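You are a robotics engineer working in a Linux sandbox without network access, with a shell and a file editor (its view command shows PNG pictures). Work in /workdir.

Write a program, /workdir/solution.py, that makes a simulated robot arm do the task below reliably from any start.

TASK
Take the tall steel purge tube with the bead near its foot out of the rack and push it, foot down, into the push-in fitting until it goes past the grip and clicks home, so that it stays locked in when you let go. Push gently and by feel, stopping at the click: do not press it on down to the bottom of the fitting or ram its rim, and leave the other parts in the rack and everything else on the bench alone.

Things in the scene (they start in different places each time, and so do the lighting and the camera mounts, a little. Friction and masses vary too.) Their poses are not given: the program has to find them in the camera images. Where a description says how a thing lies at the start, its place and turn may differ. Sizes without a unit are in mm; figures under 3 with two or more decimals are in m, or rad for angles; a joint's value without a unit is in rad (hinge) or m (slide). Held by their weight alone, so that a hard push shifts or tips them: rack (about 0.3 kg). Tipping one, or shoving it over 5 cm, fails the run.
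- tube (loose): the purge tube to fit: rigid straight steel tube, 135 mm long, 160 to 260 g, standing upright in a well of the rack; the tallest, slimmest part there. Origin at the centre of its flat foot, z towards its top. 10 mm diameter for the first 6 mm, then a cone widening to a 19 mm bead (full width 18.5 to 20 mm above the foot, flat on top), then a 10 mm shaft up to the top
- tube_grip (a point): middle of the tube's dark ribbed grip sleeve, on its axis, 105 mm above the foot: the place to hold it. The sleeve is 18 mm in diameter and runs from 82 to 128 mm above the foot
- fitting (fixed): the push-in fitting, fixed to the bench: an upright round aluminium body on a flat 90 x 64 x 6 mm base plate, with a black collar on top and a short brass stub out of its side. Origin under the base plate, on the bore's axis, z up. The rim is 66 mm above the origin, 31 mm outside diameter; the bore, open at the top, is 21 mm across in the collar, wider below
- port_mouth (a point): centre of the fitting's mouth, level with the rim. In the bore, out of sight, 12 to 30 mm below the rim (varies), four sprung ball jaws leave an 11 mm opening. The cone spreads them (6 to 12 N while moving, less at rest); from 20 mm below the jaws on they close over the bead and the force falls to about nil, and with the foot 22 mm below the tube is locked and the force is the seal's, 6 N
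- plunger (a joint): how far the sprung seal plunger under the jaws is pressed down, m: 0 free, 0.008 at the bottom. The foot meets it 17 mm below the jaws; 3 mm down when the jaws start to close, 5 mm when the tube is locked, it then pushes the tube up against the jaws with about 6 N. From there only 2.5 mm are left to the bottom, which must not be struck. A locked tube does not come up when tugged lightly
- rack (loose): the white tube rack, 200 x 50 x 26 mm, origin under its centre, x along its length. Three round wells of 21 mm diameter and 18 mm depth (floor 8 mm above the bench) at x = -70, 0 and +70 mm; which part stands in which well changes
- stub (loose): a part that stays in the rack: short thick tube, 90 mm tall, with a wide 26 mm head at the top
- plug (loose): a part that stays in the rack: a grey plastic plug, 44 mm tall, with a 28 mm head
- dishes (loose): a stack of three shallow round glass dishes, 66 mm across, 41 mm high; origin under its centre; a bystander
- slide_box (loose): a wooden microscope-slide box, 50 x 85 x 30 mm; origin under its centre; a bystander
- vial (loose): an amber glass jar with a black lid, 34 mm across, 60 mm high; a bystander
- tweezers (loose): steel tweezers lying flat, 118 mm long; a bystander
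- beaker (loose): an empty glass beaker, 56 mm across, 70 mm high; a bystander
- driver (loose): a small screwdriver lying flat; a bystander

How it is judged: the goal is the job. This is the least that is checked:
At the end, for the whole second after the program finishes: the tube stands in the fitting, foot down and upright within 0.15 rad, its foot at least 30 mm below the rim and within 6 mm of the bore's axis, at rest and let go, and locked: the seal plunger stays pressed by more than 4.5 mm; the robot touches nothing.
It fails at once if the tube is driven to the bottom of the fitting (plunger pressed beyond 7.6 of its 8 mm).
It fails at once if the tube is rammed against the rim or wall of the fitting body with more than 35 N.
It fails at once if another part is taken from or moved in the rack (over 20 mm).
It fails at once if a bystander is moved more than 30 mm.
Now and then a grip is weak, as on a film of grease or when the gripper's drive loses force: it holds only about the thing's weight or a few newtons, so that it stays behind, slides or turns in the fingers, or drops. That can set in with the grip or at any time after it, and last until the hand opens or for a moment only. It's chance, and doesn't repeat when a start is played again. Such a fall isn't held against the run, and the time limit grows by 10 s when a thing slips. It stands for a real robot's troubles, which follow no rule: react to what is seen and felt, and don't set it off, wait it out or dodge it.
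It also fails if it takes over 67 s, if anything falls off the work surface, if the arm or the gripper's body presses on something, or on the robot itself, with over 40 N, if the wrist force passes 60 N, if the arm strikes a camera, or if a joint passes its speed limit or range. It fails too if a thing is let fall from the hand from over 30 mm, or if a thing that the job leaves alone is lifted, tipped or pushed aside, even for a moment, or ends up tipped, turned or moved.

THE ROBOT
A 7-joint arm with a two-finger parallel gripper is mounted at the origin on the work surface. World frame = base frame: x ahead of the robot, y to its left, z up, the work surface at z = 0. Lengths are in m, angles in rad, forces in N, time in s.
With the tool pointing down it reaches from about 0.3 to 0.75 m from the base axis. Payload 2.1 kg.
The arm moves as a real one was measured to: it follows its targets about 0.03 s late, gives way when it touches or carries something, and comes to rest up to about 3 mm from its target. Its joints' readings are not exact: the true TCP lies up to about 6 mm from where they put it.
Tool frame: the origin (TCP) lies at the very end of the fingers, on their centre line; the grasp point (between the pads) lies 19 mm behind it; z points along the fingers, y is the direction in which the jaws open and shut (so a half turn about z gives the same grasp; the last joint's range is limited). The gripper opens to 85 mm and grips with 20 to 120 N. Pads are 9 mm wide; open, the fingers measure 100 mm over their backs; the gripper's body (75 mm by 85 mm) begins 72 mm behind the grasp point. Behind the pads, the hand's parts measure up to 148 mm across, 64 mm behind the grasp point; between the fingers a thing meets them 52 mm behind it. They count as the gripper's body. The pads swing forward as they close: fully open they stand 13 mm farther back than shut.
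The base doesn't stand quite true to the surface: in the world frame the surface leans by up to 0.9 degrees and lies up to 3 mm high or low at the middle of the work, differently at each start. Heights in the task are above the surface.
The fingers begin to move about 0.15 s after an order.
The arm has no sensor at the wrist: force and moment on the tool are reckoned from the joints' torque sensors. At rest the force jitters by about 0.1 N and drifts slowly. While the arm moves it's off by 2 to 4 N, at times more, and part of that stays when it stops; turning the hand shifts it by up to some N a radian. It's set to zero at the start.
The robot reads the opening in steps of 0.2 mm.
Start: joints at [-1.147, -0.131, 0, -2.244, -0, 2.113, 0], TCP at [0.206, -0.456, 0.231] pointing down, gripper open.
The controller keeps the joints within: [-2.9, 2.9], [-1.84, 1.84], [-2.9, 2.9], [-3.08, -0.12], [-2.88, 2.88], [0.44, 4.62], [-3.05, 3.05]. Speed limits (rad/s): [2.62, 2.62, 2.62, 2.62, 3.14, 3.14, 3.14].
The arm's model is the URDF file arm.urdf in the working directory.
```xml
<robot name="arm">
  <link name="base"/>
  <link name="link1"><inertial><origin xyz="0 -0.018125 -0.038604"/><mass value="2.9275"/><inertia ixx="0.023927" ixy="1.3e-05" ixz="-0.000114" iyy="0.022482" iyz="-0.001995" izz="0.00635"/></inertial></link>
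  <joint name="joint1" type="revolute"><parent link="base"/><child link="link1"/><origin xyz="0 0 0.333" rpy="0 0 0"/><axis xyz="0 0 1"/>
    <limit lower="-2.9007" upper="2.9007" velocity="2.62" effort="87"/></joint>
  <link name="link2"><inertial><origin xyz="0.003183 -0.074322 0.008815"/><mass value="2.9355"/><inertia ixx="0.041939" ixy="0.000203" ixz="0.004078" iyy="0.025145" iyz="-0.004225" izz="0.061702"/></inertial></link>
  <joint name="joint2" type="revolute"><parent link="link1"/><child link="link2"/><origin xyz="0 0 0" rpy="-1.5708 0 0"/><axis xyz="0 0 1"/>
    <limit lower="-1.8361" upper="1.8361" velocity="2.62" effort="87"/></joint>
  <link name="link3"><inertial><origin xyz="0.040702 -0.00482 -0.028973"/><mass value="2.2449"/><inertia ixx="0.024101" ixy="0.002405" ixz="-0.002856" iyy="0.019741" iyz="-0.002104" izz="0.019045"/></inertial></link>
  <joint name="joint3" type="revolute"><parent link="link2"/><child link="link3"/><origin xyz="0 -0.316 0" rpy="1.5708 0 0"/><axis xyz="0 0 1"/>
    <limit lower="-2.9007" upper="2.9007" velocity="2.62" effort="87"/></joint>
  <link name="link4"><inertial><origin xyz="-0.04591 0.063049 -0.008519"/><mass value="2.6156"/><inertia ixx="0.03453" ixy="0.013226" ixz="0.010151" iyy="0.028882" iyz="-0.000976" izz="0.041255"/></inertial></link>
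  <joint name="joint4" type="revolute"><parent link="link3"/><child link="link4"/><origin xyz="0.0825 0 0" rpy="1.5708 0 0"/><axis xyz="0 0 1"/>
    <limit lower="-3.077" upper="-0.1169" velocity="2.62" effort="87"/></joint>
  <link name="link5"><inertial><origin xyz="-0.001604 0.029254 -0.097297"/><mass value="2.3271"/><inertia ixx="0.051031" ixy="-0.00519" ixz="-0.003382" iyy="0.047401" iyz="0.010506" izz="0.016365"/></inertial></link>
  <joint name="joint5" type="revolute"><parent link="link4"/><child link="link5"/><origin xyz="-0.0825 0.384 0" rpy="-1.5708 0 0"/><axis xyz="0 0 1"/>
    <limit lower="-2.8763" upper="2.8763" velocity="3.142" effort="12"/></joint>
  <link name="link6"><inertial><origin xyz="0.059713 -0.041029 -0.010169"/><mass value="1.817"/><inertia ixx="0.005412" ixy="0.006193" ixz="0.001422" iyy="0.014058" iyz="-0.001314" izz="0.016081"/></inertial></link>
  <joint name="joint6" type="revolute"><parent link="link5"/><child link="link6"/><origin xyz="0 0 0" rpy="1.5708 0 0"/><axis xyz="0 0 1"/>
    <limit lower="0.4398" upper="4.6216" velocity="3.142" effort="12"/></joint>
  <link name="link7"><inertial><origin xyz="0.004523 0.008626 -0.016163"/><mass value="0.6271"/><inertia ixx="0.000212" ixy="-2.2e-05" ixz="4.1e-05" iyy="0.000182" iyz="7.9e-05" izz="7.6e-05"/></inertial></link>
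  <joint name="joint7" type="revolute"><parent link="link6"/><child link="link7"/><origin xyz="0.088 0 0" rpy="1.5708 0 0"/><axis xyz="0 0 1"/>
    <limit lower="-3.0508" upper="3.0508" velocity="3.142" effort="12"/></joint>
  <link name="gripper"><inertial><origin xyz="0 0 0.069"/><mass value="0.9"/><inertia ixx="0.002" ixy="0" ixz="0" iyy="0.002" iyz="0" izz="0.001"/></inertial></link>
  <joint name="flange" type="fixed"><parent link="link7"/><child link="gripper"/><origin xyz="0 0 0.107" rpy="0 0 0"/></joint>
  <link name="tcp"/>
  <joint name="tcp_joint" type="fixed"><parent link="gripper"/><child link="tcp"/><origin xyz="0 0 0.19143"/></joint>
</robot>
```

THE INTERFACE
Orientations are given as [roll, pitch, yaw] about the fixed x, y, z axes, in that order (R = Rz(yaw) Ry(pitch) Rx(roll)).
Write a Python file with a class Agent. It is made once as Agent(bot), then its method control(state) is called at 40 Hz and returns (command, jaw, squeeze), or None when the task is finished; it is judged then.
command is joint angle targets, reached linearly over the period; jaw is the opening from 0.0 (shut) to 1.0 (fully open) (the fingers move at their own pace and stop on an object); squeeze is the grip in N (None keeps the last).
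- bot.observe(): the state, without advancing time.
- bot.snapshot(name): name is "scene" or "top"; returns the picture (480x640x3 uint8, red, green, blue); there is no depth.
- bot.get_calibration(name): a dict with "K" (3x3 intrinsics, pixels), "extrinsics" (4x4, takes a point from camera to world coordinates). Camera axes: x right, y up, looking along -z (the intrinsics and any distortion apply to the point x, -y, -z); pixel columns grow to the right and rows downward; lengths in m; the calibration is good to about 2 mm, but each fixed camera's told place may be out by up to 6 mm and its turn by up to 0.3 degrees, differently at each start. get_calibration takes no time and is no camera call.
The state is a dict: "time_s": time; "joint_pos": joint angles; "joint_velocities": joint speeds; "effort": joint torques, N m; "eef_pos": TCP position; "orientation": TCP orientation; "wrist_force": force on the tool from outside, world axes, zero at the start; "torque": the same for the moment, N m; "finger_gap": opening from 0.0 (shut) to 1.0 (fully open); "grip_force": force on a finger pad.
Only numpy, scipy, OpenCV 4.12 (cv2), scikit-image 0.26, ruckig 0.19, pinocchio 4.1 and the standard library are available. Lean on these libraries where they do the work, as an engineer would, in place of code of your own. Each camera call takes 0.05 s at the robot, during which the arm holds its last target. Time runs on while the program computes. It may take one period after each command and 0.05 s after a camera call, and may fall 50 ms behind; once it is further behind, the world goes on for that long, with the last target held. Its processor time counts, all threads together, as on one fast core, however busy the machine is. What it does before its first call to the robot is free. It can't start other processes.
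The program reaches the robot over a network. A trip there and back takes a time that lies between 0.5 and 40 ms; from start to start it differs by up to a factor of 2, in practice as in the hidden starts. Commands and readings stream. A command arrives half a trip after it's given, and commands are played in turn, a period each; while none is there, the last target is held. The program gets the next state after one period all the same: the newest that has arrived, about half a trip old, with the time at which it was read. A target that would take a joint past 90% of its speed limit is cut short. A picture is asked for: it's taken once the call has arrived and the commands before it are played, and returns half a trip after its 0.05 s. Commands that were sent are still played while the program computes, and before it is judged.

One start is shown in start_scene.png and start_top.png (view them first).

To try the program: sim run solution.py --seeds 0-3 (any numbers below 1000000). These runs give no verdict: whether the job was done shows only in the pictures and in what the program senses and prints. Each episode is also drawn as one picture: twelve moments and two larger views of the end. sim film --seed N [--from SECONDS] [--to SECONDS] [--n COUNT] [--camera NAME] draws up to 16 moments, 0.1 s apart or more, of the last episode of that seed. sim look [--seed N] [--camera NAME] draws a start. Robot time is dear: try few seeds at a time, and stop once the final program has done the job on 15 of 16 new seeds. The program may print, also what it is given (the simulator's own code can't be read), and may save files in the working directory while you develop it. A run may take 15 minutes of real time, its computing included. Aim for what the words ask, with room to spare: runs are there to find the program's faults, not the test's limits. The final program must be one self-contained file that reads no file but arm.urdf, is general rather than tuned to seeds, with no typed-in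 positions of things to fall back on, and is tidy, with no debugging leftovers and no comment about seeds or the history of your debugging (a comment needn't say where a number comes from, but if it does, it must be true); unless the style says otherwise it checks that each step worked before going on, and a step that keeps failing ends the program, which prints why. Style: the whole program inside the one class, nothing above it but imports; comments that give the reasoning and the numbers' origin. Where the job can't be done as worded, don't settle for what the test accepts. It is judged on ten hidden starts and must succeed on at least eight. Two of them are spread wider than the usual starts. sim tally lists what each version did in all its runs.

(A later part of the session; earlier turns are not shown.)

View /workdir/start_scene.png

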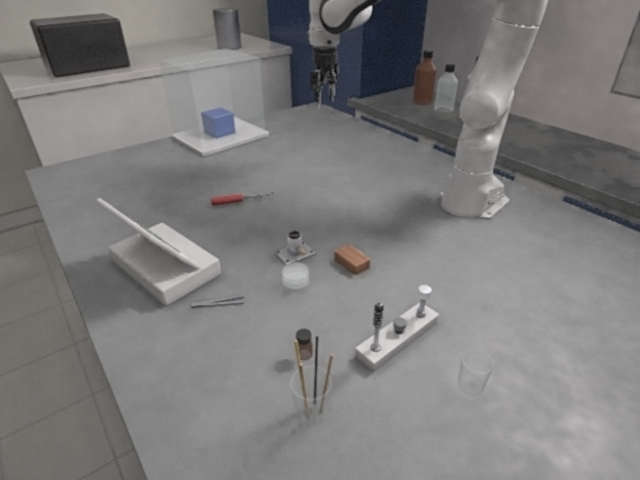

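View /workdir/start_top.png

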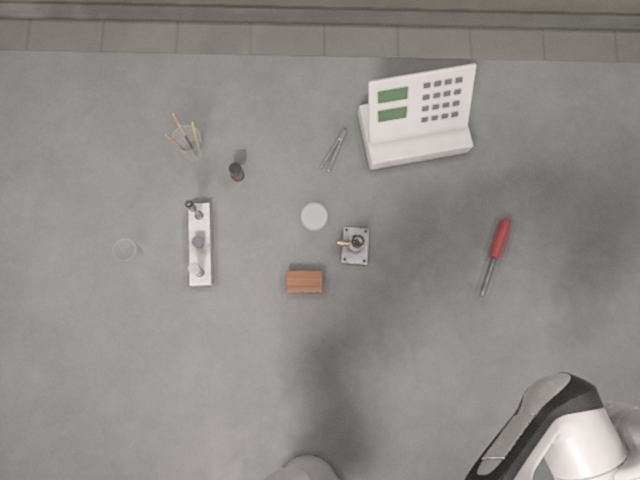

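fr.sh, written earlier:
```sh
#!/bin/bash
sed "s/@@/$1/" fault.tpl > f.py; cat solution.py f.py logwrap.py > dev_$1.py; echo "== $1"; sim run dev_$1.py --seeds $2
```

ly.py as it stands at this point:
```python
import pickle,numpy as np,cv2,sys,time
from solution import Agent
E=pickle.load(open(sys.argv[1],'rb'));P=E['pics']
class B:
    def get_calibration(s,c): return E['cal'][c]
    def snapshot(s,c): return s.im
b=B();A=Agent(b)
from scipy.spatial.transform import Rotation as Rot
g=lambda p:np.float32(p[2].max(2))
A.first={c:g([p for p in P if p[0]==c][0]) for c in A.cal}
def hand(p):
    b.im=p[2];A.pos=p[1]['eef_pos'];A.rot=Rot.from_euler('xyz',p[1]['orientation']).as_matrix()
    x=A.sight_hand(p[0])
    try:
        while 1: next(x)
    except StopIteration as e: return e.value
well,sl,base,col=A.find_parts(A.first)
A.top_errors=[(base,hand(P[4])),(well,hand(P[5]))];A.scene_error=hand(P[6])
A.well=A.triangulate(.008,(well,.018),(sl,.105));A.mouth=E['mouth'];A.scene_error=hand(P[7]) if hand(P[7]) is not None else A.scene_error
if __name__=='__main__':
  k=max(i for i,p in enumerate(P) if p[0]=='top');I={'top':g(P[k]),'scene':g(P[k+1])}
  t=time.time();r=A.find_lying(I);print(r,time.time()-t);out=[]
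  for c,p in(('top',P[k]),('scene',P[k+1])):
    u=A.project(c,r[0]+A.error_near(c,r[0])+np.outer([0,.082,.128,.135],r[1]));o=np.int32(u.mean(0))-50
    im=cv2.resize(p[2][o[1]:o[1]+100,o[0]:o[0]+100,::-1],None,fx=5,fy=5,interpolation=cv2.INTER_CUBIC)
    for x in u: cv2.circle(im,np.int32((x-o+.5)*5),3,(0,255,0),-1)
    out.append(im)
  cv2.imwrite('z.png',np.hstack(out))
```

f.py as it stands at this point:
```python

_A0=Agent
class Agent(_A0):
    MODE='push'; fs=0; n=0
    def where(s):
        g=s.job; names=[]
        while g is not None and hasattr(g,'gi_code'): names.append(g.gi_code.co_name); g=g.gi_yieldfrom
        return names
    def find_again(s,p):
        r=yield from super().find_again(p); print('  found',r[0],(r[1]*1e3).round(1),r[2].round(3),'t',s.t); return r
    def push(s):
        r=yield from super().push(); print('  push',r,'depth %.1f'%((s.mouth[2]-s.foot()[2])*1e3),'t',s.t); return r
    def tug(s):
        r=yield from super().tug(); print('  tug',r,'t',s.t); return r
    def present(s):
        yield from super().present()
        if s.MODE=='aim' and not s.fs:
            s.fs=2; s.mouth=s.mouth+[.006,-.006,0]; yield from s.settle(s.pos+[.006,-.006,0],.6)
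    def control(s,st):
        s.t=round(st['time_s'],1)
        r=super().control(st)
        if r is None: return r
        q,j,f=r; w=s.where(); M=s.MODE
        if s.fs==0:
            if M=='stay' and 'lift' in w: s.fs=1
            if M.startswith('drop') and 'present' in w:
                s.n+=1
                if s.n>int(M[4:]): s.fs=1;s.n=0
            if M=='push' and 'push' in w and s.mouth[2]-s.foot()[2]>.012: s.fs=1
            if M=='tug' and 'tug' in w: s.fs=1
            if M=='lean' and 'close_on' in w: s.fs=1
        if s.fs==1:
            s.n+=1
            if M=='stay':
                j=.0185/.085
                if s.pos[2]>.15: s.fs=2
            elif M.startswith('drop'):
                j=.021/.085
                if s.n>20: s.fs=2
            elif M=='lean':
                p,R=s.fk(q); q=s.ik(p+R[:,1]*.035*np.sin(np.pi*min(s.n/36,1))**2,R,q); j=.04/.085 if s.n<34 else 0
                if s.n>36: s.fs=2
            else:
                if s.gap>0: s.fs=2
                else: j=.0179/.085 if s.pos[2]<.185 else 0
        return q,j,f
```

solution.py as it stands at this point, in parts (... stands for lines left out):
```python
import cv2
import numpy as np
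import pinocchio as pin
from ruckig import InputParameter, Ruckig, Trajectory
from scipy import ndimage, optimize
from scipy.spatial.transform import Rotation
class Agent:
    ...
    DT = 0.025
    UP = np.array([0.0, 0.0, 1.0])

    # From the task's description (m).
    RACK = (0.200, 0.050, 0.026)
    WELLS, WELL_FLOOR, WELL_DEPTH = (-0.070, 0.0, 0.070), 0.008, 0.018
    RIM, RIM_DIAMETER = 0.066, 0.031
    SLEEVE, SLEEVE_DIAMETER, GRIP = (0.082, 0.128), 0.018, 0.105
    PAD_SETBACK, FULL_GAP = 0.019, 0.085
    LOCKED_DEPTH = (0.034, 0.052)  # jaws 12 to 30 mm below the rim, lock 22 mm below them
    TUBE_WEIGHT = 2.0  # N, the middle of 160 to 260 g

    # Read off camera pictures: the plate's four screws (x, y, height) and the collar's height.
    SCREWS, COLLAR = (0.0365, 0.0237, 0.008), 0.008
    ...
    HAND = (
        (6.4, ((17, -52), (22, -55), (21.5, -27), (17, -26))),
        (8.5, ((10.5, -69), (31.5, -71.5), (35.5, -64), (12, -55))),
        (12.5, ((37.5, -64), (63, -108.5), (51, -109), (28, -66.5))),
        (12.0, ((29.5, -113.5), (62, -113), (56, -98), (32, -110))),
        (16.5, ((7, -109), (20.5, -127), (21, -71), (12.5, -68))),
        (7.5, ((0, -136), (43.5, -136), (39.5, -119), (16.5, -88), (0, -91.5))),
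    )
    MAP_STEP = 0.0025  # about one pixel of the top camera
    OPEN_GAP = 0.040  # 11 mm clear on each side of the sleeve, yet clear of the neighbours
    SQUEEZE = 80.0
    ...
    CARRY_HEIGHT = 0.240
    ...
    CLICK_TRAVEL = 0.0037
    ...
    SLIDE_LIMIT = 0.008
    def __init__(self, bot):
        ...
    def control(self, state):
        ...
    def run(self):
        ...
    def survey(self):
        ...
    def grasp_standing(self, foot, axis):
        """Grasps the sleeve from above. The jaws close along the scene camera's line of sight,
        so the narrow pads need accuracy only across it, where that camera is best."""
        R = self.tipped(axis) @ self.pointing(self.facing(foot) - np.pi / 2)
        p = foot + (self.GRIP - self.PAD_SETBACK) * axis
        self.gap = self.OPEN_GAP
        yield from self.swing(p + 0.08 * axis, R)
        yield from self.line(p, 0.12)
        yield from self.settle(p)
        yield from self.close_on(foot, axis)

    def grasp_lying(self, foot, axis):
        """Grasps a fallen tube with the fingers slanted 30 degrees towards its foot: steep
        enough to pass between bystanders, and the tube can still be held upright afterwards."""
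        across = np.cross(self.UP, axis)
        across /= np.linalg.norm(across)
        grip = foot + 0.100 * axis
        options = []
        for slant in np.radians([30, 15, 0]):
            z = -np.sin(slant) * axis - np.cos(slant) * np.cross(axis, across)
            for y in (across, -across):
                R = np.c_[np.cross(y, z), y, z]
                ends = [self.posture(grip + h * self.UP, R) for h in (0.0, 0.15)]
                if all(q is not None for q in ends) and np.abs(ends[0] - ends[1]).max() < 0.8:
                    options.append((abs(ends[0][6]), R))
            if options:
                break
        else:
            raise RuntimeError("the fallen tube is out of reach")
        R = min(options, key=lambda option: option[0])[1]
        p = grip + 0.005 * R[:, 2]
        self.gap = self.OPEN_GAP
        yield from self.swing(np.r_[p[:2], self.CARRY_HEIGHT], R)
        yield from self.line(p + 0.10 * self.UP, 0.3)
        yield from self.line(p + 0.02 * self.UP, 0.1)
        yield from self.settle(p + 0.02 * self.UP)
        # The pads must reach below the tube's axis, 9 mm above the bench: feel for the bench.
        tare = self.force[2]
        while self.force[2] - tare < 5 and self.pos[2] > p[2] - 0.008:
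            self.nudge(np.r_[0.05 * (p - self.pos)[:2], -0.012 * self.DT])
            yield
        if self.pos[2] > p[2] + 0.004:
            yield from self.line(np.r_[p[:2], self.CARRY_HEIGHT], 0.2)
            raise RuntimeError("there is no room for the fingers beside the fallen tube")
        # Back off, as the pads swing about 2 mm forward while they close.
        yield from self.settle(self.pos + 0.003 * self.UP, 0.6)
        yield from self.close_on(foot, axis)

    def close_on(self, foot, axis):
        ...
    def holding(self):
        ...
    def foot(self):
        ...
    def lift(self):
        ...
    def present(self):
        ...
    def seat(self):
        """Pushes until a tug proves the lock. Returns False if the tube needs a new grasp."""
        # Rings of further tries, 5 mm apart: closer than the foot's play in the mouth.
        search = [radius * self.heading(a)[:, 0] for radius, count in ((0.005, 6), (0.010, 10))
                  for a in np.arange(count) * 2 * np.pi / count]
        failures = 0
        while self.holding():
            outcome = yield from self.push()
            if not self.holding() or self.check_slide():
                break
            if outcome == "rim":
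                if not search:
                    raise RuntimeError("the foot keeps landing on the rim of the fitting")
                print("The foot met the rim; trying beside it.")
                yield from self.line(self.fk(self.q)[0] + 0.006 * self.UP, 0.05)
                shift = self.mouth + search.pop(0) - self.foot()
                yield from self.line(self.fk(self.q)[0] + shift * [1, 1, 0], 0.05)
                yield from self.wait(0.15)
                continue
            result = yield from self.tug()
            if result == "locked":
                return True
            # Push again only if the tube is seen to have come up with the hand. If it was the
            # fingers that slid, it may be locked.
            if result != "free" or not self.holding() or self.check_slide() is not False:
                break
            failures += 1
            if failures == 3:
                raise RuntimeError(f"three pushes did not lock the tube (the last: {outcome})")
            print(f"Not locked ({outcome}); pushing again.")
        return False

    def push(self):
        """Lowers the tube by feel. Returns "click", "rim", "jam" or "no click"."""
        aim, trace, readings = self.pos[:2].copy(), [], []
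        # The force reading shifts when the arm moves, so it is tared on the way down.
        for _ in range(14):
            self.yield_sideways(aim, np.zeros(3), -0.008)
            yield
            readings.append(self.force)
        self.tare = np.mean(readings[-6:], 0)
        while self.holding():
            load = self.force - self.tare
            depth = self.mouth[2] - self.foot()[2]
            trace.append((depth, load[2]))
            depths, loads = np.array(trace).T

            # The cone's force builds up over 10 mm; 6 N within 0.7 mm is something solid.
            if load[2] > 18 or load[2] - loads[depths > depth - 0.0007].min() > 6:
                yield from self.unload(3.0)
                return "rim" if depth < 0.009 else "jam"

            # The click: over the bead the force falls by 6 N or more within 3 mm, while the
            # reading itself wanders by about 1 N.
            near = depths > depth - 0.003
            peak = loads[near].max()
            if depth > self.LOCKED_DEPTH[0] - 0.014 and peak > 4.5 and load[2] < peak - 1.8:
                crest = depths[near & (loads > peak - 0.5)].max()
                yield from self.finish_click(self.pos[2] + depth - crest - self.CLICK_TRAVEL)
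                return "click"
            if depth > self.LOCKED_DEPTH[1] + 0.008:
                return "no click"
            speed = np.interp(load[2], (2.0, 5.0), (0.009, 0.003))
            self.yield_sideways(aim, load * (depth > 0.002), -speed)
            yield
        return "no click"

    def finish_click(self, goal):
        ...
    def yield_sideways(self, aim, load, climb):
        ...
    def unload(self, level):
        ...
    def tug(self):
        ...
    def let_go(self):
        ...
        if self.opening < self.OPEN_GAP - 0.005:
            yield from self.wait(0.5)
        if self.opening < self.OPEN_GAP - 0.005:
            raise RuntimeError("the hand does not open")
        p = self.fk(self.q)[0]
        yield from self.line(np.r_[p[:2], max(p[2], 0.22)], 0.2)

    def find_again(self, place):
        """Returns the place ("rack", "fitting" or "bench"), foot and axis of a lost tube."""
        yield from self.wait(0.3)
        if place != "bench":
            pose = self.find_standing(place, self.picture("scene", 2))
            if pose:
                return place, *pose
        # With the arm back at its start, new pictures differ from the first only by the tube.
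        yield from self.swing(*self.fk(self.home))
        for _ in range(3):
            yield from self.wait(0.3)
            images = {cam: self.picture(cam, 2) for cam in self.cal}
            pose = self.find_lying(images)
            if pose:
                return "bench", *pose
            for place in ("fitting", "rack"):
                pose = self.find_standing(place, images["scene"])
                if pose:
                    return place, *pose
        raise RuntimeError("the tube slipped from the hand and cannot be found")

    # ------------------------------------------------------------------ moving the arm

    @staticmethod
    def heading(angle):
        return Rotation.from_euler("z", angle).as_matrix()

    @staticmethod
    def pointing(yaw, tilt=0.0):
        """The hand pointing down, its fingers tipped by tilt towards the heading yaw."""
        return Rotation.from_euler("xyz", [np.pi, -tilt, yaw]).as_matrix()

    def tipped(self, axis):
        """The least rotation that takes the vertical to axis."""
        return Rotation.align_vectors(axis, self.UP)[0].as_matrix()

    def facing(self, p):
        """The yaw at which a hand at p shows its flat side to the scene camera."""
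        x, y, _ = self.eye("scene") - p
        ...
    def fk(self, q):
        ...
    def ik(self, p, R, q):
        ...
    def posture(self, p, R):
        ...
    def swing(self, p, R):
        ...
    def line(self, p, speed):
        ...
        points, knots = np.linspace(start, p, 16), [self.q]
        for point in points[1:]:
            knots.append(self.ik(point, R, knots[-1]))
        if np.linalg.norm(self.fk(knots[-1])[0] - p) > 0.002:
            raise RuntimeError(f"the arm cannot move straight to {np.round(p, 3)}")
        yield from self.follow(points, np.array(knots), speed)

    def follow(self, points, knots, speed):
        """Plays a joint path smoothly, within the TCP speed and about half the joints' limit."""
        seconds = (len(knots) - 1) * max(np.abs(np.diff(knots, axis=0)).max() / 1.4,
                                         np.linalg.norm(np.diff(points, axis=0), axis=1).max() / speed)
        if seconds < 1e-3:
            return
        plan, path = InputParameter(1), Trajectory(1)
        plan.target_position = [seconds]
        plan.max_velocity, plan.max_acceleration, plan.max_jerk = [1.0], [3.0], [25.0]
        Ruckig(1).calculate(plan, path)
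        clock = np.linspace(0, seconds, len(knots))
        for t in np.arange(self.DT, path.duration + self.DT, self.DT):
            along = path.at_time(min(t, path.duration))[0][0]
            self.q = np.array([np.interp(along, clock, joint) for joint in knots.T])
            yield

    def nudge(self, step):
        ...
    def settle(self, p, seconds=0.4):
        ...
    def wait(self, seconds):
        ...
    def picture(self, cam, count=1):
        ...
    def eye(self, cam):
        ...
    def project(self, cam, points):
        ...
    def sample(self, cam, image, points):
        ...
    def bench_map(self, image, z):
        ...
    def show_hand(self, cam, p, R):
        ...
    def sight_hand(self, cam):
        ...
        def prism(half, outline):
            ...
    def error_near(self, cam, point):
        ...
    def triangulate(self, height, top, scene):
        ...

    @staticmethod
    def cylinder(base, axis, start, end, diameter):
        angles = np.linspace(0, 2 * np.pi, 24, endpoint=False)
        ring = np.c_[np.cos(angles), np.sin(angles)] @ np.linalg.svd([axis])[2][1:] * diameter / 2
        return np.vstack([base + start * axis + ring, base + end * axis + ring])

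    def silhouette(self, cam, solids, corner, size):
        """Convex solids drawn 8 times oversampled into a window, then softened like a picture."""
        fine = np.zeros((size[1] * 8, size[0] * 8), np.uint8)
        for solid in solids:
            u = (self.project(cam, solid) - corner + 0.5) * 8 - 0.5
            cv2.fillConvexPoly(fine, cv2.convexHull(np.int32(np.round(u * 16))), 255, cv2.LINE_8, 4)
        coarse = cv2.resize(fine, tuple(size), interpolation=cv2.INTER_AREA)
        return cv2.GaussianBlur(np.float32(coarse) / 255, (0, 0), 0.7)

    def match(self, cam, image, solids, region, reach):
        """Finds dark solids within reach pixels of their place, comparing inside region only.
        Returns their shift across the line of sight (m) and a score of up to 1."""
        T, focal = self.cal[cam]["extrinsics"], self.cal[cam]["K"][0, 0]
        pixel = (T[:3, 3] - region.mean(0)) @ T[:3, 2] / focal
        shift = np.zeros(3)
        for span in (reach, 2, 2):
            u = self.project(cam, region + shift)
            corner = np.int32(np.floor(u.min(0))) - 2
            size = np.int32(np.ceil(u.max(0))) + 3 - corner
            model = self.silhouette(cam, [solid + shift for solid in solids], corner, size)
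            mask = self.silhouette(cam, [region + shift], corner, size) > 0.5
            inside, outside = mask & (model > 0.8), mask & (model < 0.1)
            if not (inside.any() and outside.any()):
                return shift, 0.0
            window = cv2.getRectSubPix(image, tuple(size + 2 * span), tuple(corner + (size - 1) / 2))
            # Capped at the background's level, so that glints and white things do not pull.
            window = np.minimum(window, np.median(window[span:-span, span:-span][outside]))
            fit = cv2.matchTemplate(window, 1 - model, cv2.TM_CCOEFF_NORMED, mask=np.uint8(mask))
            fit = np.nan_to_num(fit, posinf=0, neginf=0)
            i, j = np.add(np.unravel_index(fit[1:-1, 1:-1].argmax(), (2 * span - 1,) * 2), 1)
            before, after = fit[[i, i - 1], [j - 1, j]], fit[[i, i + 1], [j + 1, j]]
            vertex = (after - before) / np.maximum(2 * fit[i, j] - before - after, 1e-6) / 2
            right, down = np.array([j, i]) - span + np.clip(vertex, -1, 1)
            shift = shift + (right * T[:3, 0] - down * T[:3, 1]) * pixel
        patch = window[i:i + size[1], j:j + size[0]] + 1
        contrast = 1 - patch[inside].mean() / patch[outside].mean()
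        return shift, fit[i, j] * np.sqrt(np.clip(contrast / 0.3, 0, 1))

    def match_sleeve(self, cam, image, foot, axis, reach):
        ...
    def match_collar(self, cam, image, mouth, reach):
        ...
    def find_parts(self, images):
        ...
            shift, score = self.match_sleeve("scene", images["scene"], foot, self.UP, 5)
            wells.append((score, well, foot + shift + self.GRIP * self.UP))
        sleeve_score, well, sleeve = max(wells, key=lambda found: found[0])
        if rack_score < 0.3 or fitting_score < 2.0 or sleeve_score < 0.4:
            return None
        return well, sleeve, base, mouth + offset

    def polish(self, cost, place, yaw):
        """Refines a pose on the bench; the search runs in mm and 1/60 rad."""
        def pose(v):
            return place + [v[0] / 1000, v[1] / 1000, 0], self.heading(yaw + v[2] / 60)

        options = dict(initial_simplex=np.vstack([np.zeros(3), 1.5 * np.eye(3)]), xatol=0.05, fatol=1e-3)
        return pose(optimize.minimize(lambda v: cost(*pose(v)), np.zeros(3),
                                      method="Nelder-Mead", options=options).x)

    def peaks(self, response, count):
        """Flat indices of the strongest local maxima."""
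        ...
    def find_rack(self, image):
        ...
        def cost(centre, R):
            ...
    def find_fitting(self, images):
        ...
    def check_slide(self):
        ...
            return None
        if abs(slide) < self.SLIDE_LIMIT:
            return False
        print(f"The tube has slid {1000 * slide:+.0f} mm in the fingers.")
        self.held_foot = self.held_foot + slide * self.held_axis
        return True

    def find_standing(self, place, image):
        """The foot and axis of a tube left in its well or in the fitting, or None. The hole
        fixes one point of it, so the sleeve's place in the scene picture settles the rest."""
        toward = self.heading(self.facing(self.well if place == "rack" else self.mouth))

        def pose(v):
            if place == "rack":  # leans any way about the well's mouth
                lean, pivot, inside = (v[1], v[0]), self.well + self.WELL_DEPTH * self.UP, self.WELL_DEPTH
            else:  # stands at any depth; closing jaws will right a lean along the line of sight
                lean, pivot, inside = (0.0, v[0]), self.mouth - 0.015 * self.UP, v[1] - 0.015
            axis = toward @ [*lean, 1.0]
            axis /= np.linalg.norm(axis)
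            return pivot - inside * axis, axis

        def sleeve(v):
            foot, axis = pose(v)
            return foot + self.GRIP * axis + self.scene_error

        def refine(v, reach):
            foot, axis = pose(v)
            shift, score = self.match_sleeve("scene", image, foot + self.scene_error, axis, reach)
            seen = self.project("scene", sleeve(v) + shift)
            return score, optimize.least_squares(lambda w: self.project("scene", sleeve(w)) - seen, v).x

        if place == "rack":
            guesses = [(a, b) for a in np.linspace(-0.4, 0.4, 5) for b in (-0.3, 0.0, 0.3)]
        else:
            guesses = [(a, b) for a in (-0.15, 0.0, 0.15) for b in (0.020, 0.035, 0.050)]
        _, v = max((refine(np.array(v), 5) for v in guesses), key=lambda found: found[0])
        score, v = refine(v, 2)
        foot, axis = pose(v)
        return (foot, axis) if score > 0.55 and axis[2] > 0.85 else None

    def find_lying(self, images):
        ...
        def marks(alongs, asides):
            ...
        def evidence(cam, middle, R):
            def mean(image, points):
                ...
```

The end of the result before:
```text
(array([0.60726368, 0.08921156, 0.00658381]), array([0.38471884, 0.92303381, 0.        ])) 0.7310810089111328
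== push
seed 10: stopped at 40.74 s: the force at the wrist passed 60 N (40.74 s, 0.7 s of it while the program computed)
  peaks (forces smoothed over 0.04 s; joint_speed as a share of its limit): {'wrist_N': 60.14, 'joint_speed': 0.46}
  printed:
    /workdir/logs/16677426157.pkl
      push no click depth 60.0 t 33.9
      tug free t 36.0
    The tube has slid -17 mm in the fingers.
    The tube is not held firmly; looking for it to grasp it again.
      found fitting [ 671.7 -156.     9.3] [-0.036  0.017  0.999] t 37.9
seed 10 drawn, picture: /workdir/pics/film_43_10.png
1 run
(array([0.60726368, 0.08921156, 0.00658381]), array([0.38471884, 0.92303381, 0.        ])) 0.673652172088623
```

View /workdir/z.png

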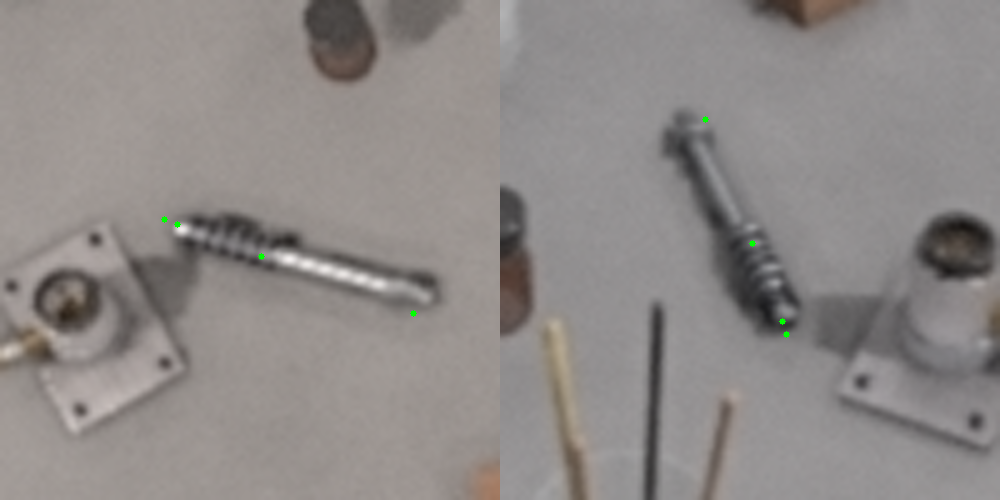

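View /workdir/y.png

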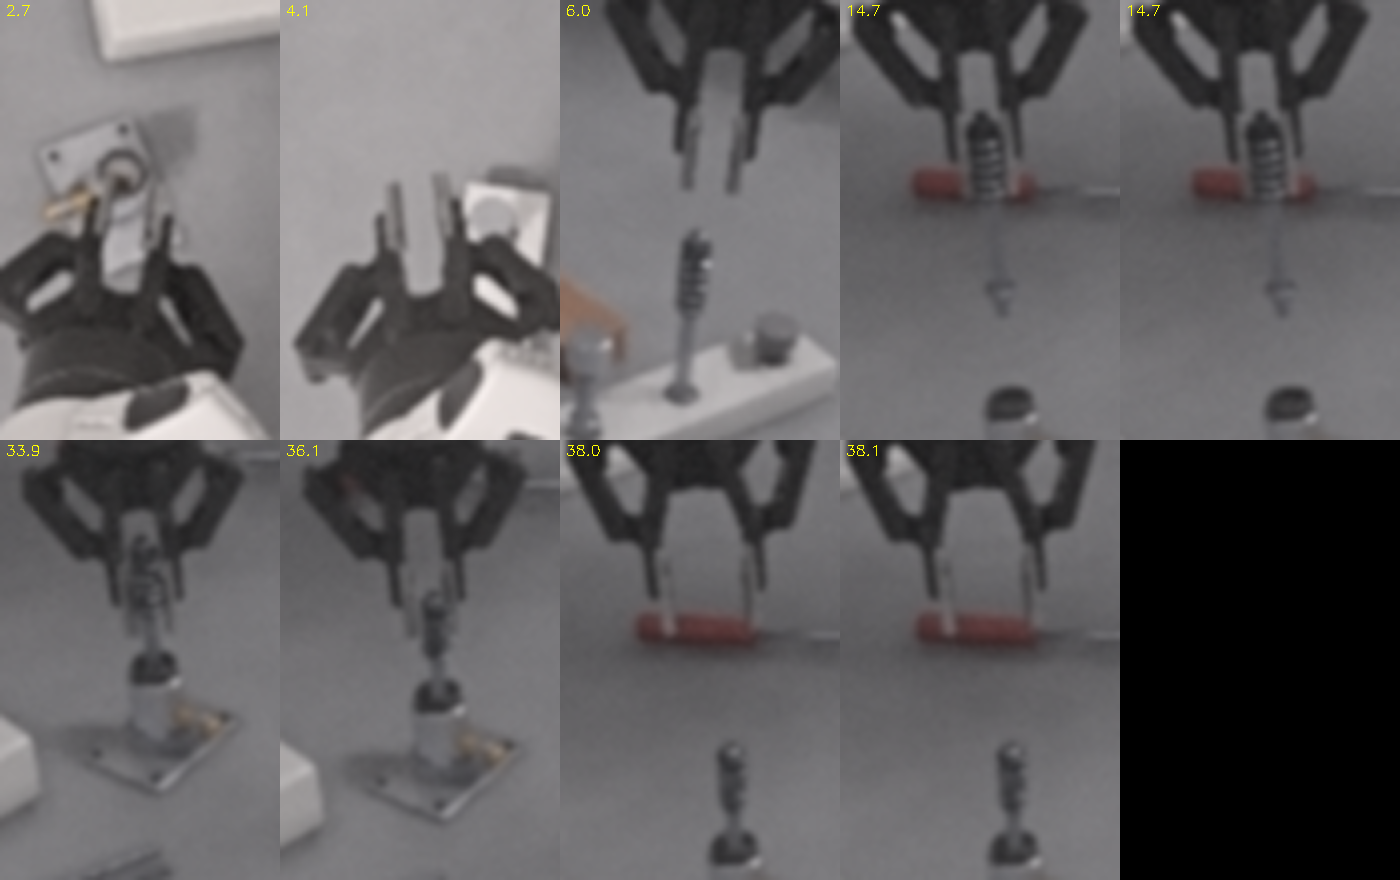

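```bash
cd /workdir; python - <<'E'
s=open('solution.py').read()
s=s[:s.index("    def find_standing")]+'''    @staticmethod
    def leaning(pivot, inside, lean):
        """Foot and axis of a tube through pivot, with the given length below it and (x, y) slope."""
        axis = np.r_[lean, 1.0] / np.sqrt(1 + lean[0] ** 2 + lean[1] ** 2)
        return pivot - inside * axis, axis

    def find_in_well(self, image):
        """The foot and axis of a tube left in its well, or None. It can only lean about the
        well's mouth, so the sleeve's place in the scene picture settles its pose."""
        def pose(lean):
            return self.leaning(self.well + self.WELL_DEPTH * self.UP, self.WELL_DEPTH, lean)

        def sleeve(lean, shift=0.0):
            foot, axis = pose(lean)
            return self.project("scene", foot + self.GRIP * axis + self.scene_error + shift)

        def refine(lean, reach):
            foot, axis = pose(lean)
            shift, score = self.match_sleeve("scene", image, foot + self.scene_error, axis, reach)
            seen = sleeve(lean, shift)
            return score, optimize.least_squares(lambda v: sleeve(v) - seen, lean).x

        guesses = np.mgrid[-0.4:0.41:0.2, -0.4:0.41:0.2].reshape(2, -1).T
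        _, lean = max((refine(guess, 5) for guess in guesses), key=lambda found: found[0])
        score, lean = refine(lean, 2)
        return pose(lean) if score > 0.55 and np.linalg.norm(lean) < 0.6 else None

    def find_moved(self, images):
        """Place, foot and axis of a tube in the fitting or lying on the bench, or None: its
        outline is fitted to what has changed in both pictures since the start."""
        changes = {}
        for cam, image in images.items():
            ratio = np.log((image + 5) / (self.first[cam] + 5))
            change = np.clip(np.abs(ratio - np.median(ratio)) / 0.4, 0, 1)
            changes[cam] = cv2.morphologyEx(change, cv2.MORPH_CLOSE, np.ones((3, 3)))

        def overlap(cam, foot, axis, hidden):
            """Correlates the change with the tube's outline; 1 is a perfect fit. The steel
            stands out less than the sleeve and counts for half."""
            foot = foot + self.error_near(cam, foot)
            solids = [self.cylinder(foot, axis, *self.SLEEVE, self.SLEEVE_DIAMETER),
                      self.cylinder(foot, axis, hidden, self.LENGTH, 0.010)]
            corner, size = self.window(cam, np.vstack(solids), 5)
            model = (self.silhouette(cam, solids, corner, size) + self.silhouette(cam, solids[:1], corner, size)) / 2
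            seen = cv2.getRectSubPix(changes[cam], tuple(size), tuple(corner + (size - 1) / 2))
            return (model * seen).sum() / np.sqrt((model ** 2).sum() * ((seen ** 2).sum() + 10))

        def in_fitting(v):
            """Slopes in hundredths about the bead, 15 mm down the bore, and depth in mm."""
            return *self.leaning(self.mouth - 0.015 * self.UP, v[2] / 1000 - 0.015, v[:2] / 100), v[2] / 1000

        height = (self.well[2] - self.WELL_FLOOR + self.mouth[2] - self.RIM + self.SLEEVE_DIAMETER) / 2

        def on_bench(v):
            """The tube's middle in mm and its heading in degrees."""
            axis = self.heading(np.radians(v[2]))[:, 0]
            return np.r_[v[:2] / 1000, height] - self.LENGTH / 2 * axis, axis, 0.0

        # A lying tube starts from the long axis of each large changed patch, either way round.
        plan, points = self.bench_map(changes["top"], height)
        labels, _ = ndimage.label(ndimage.binary_closing(plan > 0.3, iterations=2))
        lying = []
        for label in np.argsort(-np.bincount(labels.ravel())[1:])[:3] + 1:
            patch = points[labels.ravel() == label]
            patch = 1000 * (patch - self.error_near("top", patch[0]))[:, :2]
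            along = np.linalg.eigh(np.cov(patch.T, bias=True))[1][:, 1]
            reach = (patch - patch.mean(0)) @ along
            middle = patch.mean(0) + along * (reach.max() + reach.min()) / 2
            lying += [np.r_[middle, np.degrees(np.arctan2(along[1], along[0])) + turn] for turn in (0, 180)]
        standing = np.mgrid[-30:31:15, -30:31:15, 25:46:20].reshape(3, -1).T

        found = []
        for place, pose, guesses in (("fitting", in_fitting, standing), ("bench", on_bench, lying)):
            def misfit(v):
                return 1 - np.mean([overlap(cam, *pose(v)) for cam in changes])

            if len(guesses):
                found.append((self.minimise(misfit, min(guesses, key=misfit), 4.0), place, pose))
        fit, place, pose = min(found, key=lambda candidate: candidate[0].fun)
        return (place, *pose(fit.x)[:2]) if fit.fun < 0.45 else None
'''
s=s.replace('''    def polish(self''','''    @staticmethod
    def minimise(cost, start, step):
        simplex = start + np.vstack([np.zeros(3), step * np.eye(3)])
        options = dict(initial_simplex=simplex, xatol=step / 30, fatol=1e-3, maxfev=150)
        return optimize.minimize(cost, start, method="Nelder-Mead", options=options)

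    def polish(self''')
a=s.index("        options = dict(initial_simplex=np.vstack([np.zeros(3), 1.5");b=s.index("    def peaks")
s=s[:a]+"        return pose(self.minimise(lambda v: cost(*pose(v)), np.zeros(3), 1.5).x)\n\n"+s[b:]
s=s.replace('''            u = self.project(cam, region + shift)
            corner = np.int32(np.floor(u.min(0))) - 2
            size = np.int32(np.ceil(u.max(0))) + 3 - corner
''','''            corner, size = self.window(cam, region + shift, 2)
''')
s=s.replace('''    def silhouette(''','''    def window(self, cam, points, margin):
        """Corner and size of the pixel box round the points."""
        u = self.project(cam, points)
        corner = np.int32(np.floor(u.min(0))) - margin
        return corner, np.int32(np.ceil(u.max(0))) + margin + 1 - corner

    def silhouette(''')
s=s.replace("SLEEVE, SLEEVE_DIAMETER, GRIP = (0.082, 0.128), 0.018, 0.105","LENGTH, SLEEVE, SLEEVE_DIAMETER, GRIP = 0.135, (0.082, 0.128), 0.018, 0.105")
a=s.index("    def find_again");b=s.index("    # ------------------------------------------------------------------ moving")
s=s[:a]+'''    def find_again(self, place):
        """Returns the place ("rack", "fitting" or "bench"), foot and axis of a lost tube."""
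        if place == "rack":
            yield from self.wait(0.3)
            pose = self.find_in_well(self.picture("scene", 2))
            if pose:
                return "rack", *pose
        # With the arm back at its start, new pictures differ from the first only by the tube.
        yield from self.swing(*self.fk(self.home))
        for _ in range(3):
            yield from self.wait(0.3)
            images = {cam: self.picture(cam, 2) for cam in self.cal}
            found = self.find_moved(images)
            if found:
                return found
            pose = self.find_in_well(images["scene"])
            if pose:
                return "rack", *pose
        raise RuntimeError("the tube slipped from the hand and cannot be found")

'''+s[b:]
s=s.replace('''        yield from self.swing(p + 0.08 * axis, R)
        yield from self.line(p, 0.12)
        yield from self.settle(p)
        yield from self.close_on(foot, axis)
''','''        yield from self.swing(p + 0.065 * axis, R)
        if (yield from self.approach(p, 0.045)):
            yield from self.settle(p)
            yield from self.close_on(foot, axis)
''')
s=s.replace('''    def follow(''','''    def approach(self, p, speed):
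        """A straight move that stops, and returns False, if the hand meets something."""
        recent = [self.force]
        for _ in self.line(p, speed):
            yield
            recent = recent[-11:] + [self.force]
            # Moving alone shifts the reading by up to 4 N.
            if np.linalg.norm(self.force - recent[0]) > 7:
                self.q = self.ik(self.pos, self.rot, self.q)
                print("The hand met something on its way.")
                return False
        return True

    def follow(''')
s=s.replace('''        yield from self.line(p + 0.10 * self.UP, 0.3)
        yield from self.line(p + 0.02 * self.UP, 0.1)
''','''        yield from self.line(p + 0.10 * self.UP, 0.3)
        if not (yield from self.approach(p + 0.02 * self.UP, 0.05)):
            return
''')
s=s.replace('''            yield from self.line(np.r_[p[:2], self.CARRY_HEIGHT], 0.2)
            raise RuntimeError("there is no room for the fingers beside the fallen tube")
''','''            print("There is no room for the fingers beside the fallen tube.")
            return
''')
s=s.replace('''Returns "click", "rim", "jam" or "no click"."""
        aim, trace, readings = self.pos[:2].copy(), [], []''','''Returns "click", "rim", "jam", "slip" or "no click"."""
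        aim, trace, readings, looked = self.pos[:2].copy(), [], [], 0.015''')
s=s.replace('''                return "no click"
            speed''','''                return "no click"
            # A weak grip feels like the start of the cone, so look now and then. Not near the
            # click, though: the arm must not go unwatched there.
            if depth > looked + 0.008 and peak < 5:
                looked = depth
                if self.check_slide():
                    break
            speed''').replace('''            yield
        return "no click"
''','''            yield
        return "slip"
''').replace("if not self.holding() or self.check_slide():\n                break","if outcome == \"slip\" or self.check_slide():\n                break")
open('solution.py','w').write(s)
s=open('ly.py').read()
s=s.replace("r=A.find_lying(I);print(r,time.time()-t)","r=A.find_moved(I);print(r,time.time()-t);r=r[1:]")
s=s.replace("if __name__","mn=A.minimise\ndef mm(*a):\n    r=mn(*a);print('  fit',r.x.round(1),round(r.fun,2),r.nfev);return r\nA.minimise=mm\nif __name__")
open('ly.py','w').write(s)
s=open('fault.tpl').read()
s=s.replace("j=.0179/.085","j=.0177/.085")
open('fault.tpl','w').write(s)
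E
python ly.py logs/16415085923.pkl; python - <<'E'
import pickle,numpy as np
L=pickle.load(open('/workdir/logs/16677426157.pkl','rb'))['log']
for l in L[::20]:
    s=l[0]
    if 17<s['time_s']<37: print('%.1f'%s['time_s'],round(s['grip_force'],1),round(s['finger_gap']*85,1),s['wrist_force'].round(1),round(s['eef_pos'][2]*1e3,1))
E
```

View /workdir/z.png

```text
  fit [-18.5 -13.2  52.4] 0.78 48
  fit [639.4 144.3  76. ] 0.2 60
('bench', array([0.62305692, 0.07884744, 0.00658381]), array([0.24175646, 0.97033696, 0.        ])) 0.2242419719696045
17.5 78.1 15.6 [ 2.6 -3.4 -2.5] 151.6
18.0 78.1 15.6 [ 2.5 -3.5 -2.4] 147.1
18.5 78.1 15.6 [ 2.7 -2.8 -2.2] 142.6
19.0 0.3 17.9 [ 1.8 -3.5 -0.7] 138.4
19.5 0.2 17.9 [ 2.  -3.1  1.2] 137.3
20.0 0.3 17.9 [ 1.7 -3.3  1.2] 135.4
20.5 0.4 17.9 [ 2.  -3.1  2.1] 133.8
21.0 0.5 17.9 [ 2.2 -3.3  1.9] 132.3
21.5 0.5 17.9 [ 2.4 -3.5  1.6] 130.9
22.0 0.6 17.9 [ 2.6 -3.7  2.1] 129.5
22.5 0.6 17.9 [ 2.9 -3.5  2. ] 128.0
23.0 0.6 17.9 [ 2.3 -3.3  2. ] 126.5
23.5 0.6 17.9 [ 2.5 -3.6  1.9] 125.1
24.0 0.7 17.9 [ 3. -3.  2.] 123.6
24.5 0.7 17.9 [ 3.3 -3.2  2.3] 122.1
25.0 0.7 17.9 [ 3.3 -3.   2.6] 120.7
25.5 0.8 17.9 [ 3.2 -2.9  2.1] 119.2
26.0 0.8 17.9 [ 3.1 -2.8  1.9] 117.7
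26.5 0.8 17.9 [ 3.6 -3.   1.7] 116.2
27.0 0.8 17.9 [ 3.4 -3.1  1.7] 114.7
27.5 0.8 17.9 [ 3.2 -2.7  1.8] 113.2
28.0 0.8 17.9 [ 3.9 -2.8  1.9] 111.7
28.5 0.8 17.9 [ 4.  -2.2  2.6] 110.2
29.0 0.8 17.9 [ 3.6 -2.2  2. ] 108.7
29.5 0.8 17.9 [ 3.3 -2.8  2.1] 107.2
30.0 0.8 17.9 [ 2.8 -3.1  2. ] 105.6
30.5 0.8 17.9 [ 3.4 -3.2  2.3] 104.1
31.0 0.7 17.9 [ 2.9 -2.8  2.7] 102.6
31.5 0.7 17.9 [ 3.  -2.5  2.1] 101.0
32.0 0.6 17.9 [ 3.4 -2.5  2. ] 99.4
32.5 0.5 17.9 [ 2.9 -2.7  1.1] 97.6
33.0 0.5 17.9 [ 1.9 -2.8  2. ] 95.9
33.5 0.4 17.9 [ 1.5 -3.   1.7] 94.3
34.1 0.3 17.9 [ 2.8 -3.7  1.6] 92.5
34.6 0.2 17.9 [ 2.6 -4.3 -0.6] 94.8
35.1 0.0 17.9 [ 3.1 -3.6 -0.4] 100.5
35.6 0.0 17.9 [ 3.3 -3.3 -0.1] 107.7
36.3 0.0 17.9 [ 3.  -3.1  0.4] 112.3
36.8 0.0 39.9 [ 2.9 -3.2  0.6] 112.3
```

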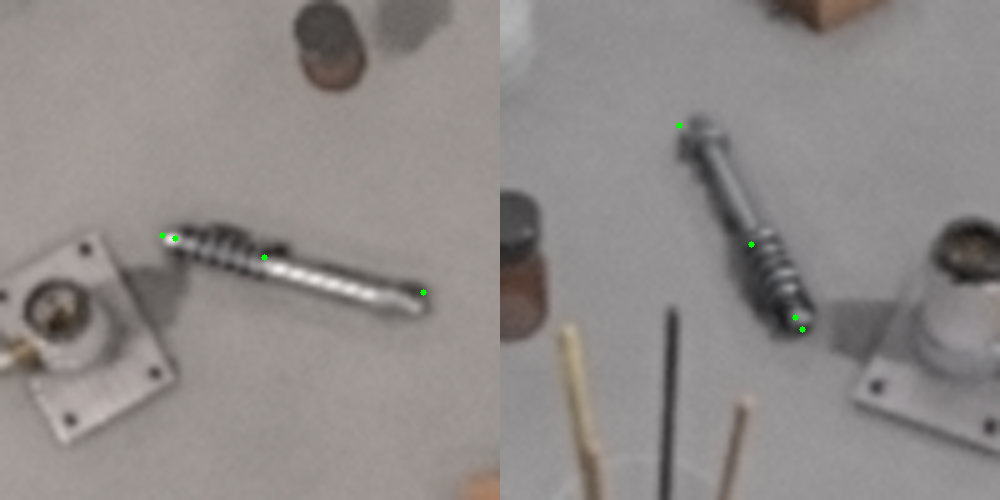

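```bash
cd /workdir; sed -i 's/j=.0177/j=.0176/' fault.tpl; ./fr.sh drop30 9; ./fr.sh push 10; ./fr.sh tug 12; ./fr.sh lean 13
```

```text
== drop30
seed 9: ran (70.23 s, 1.59 s of it while the program computed)
  peaks (forces smoothed over 0.04 s; joint_speed as a share of its limit): {'wrist_N': 12.15, 'joint_speed': 0.45}
  printed:
    /workdir/logs/16841816059.pkl
    The tube is not held firmly; looking for it to grasp it again.
      found bench [620.9  80.4   6.5] [0.239 0.971 0.   ] t 19.8
      push rim depth -4.4 t 38.1
    The foot met the rim; trying beside it.
      push rim depth 6.1 t 43.0
    The foot met the rim; trying beside it.
      push rim depth 5.8 t 46.7
    The foot met the rim; trying beside it.
      push rim depth 5.9 t 50.8
    The foot met the rim; trying beside it.
      push rim depth 6.3 t 55.1
    The foot met the rim; trying beside it.
      push click depth 30.6 t 65.7
      tug locked t 67.5
    The tube is locked in the fitting.
seed 9 drawn, picture: /workdir/pics/film_44_9.png
1 run
== push
seed 10: ran (31.77 s, 0.61 s of it while the program computed)
  peaks (forces smoothed over 0.04 s; joint_speed as a share of its limit): {'wrist_N': 7.04, 'joint_speed': 0.46}
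  printed:
    /workdir/logs/16970614161.pkl
      push click depth 47.7 t 27.0
      tug locked t 29.0
    The tube is locked in the fitting.
seed 10 drawn, picture: /workdir/pics/film_45_10.png
1 run
== tug
seed 12: ran (31.02 s, 0.53 s of it while the program computed)
  peaks (forces smoothed over 0.04 s; joint_speed as a share of its limit): {'wrist_N': 6.37, 'joint_speed': 0.45}
  printed:
    /workdir/logs/17032172540.pkl
      push click depth 40.3 t 26.6
      tug locked t 28.2
    The tube is locked in the fitting.
seed 12 drawn, picture: /workdir/pics/film_46_12.png
1 run
== lean
seed 13: ran (20.66 s, 2.42 s of it while the program computed)
  peaks (forces smoothed over 0.04 s; joint_speed as a share of its limit): {'wrist_N': 3.42, 'joint_speed': 0.46}
  printed:
    /workdir/logs/17096443574.pkl
    The tube is not held firmly; looking for it to grasp it again.
    Giving up: the tube slipped from the hand and cannot be found.
seed 13 drawn, picture: /workdir/pics/film_47_13.png
1 run
```

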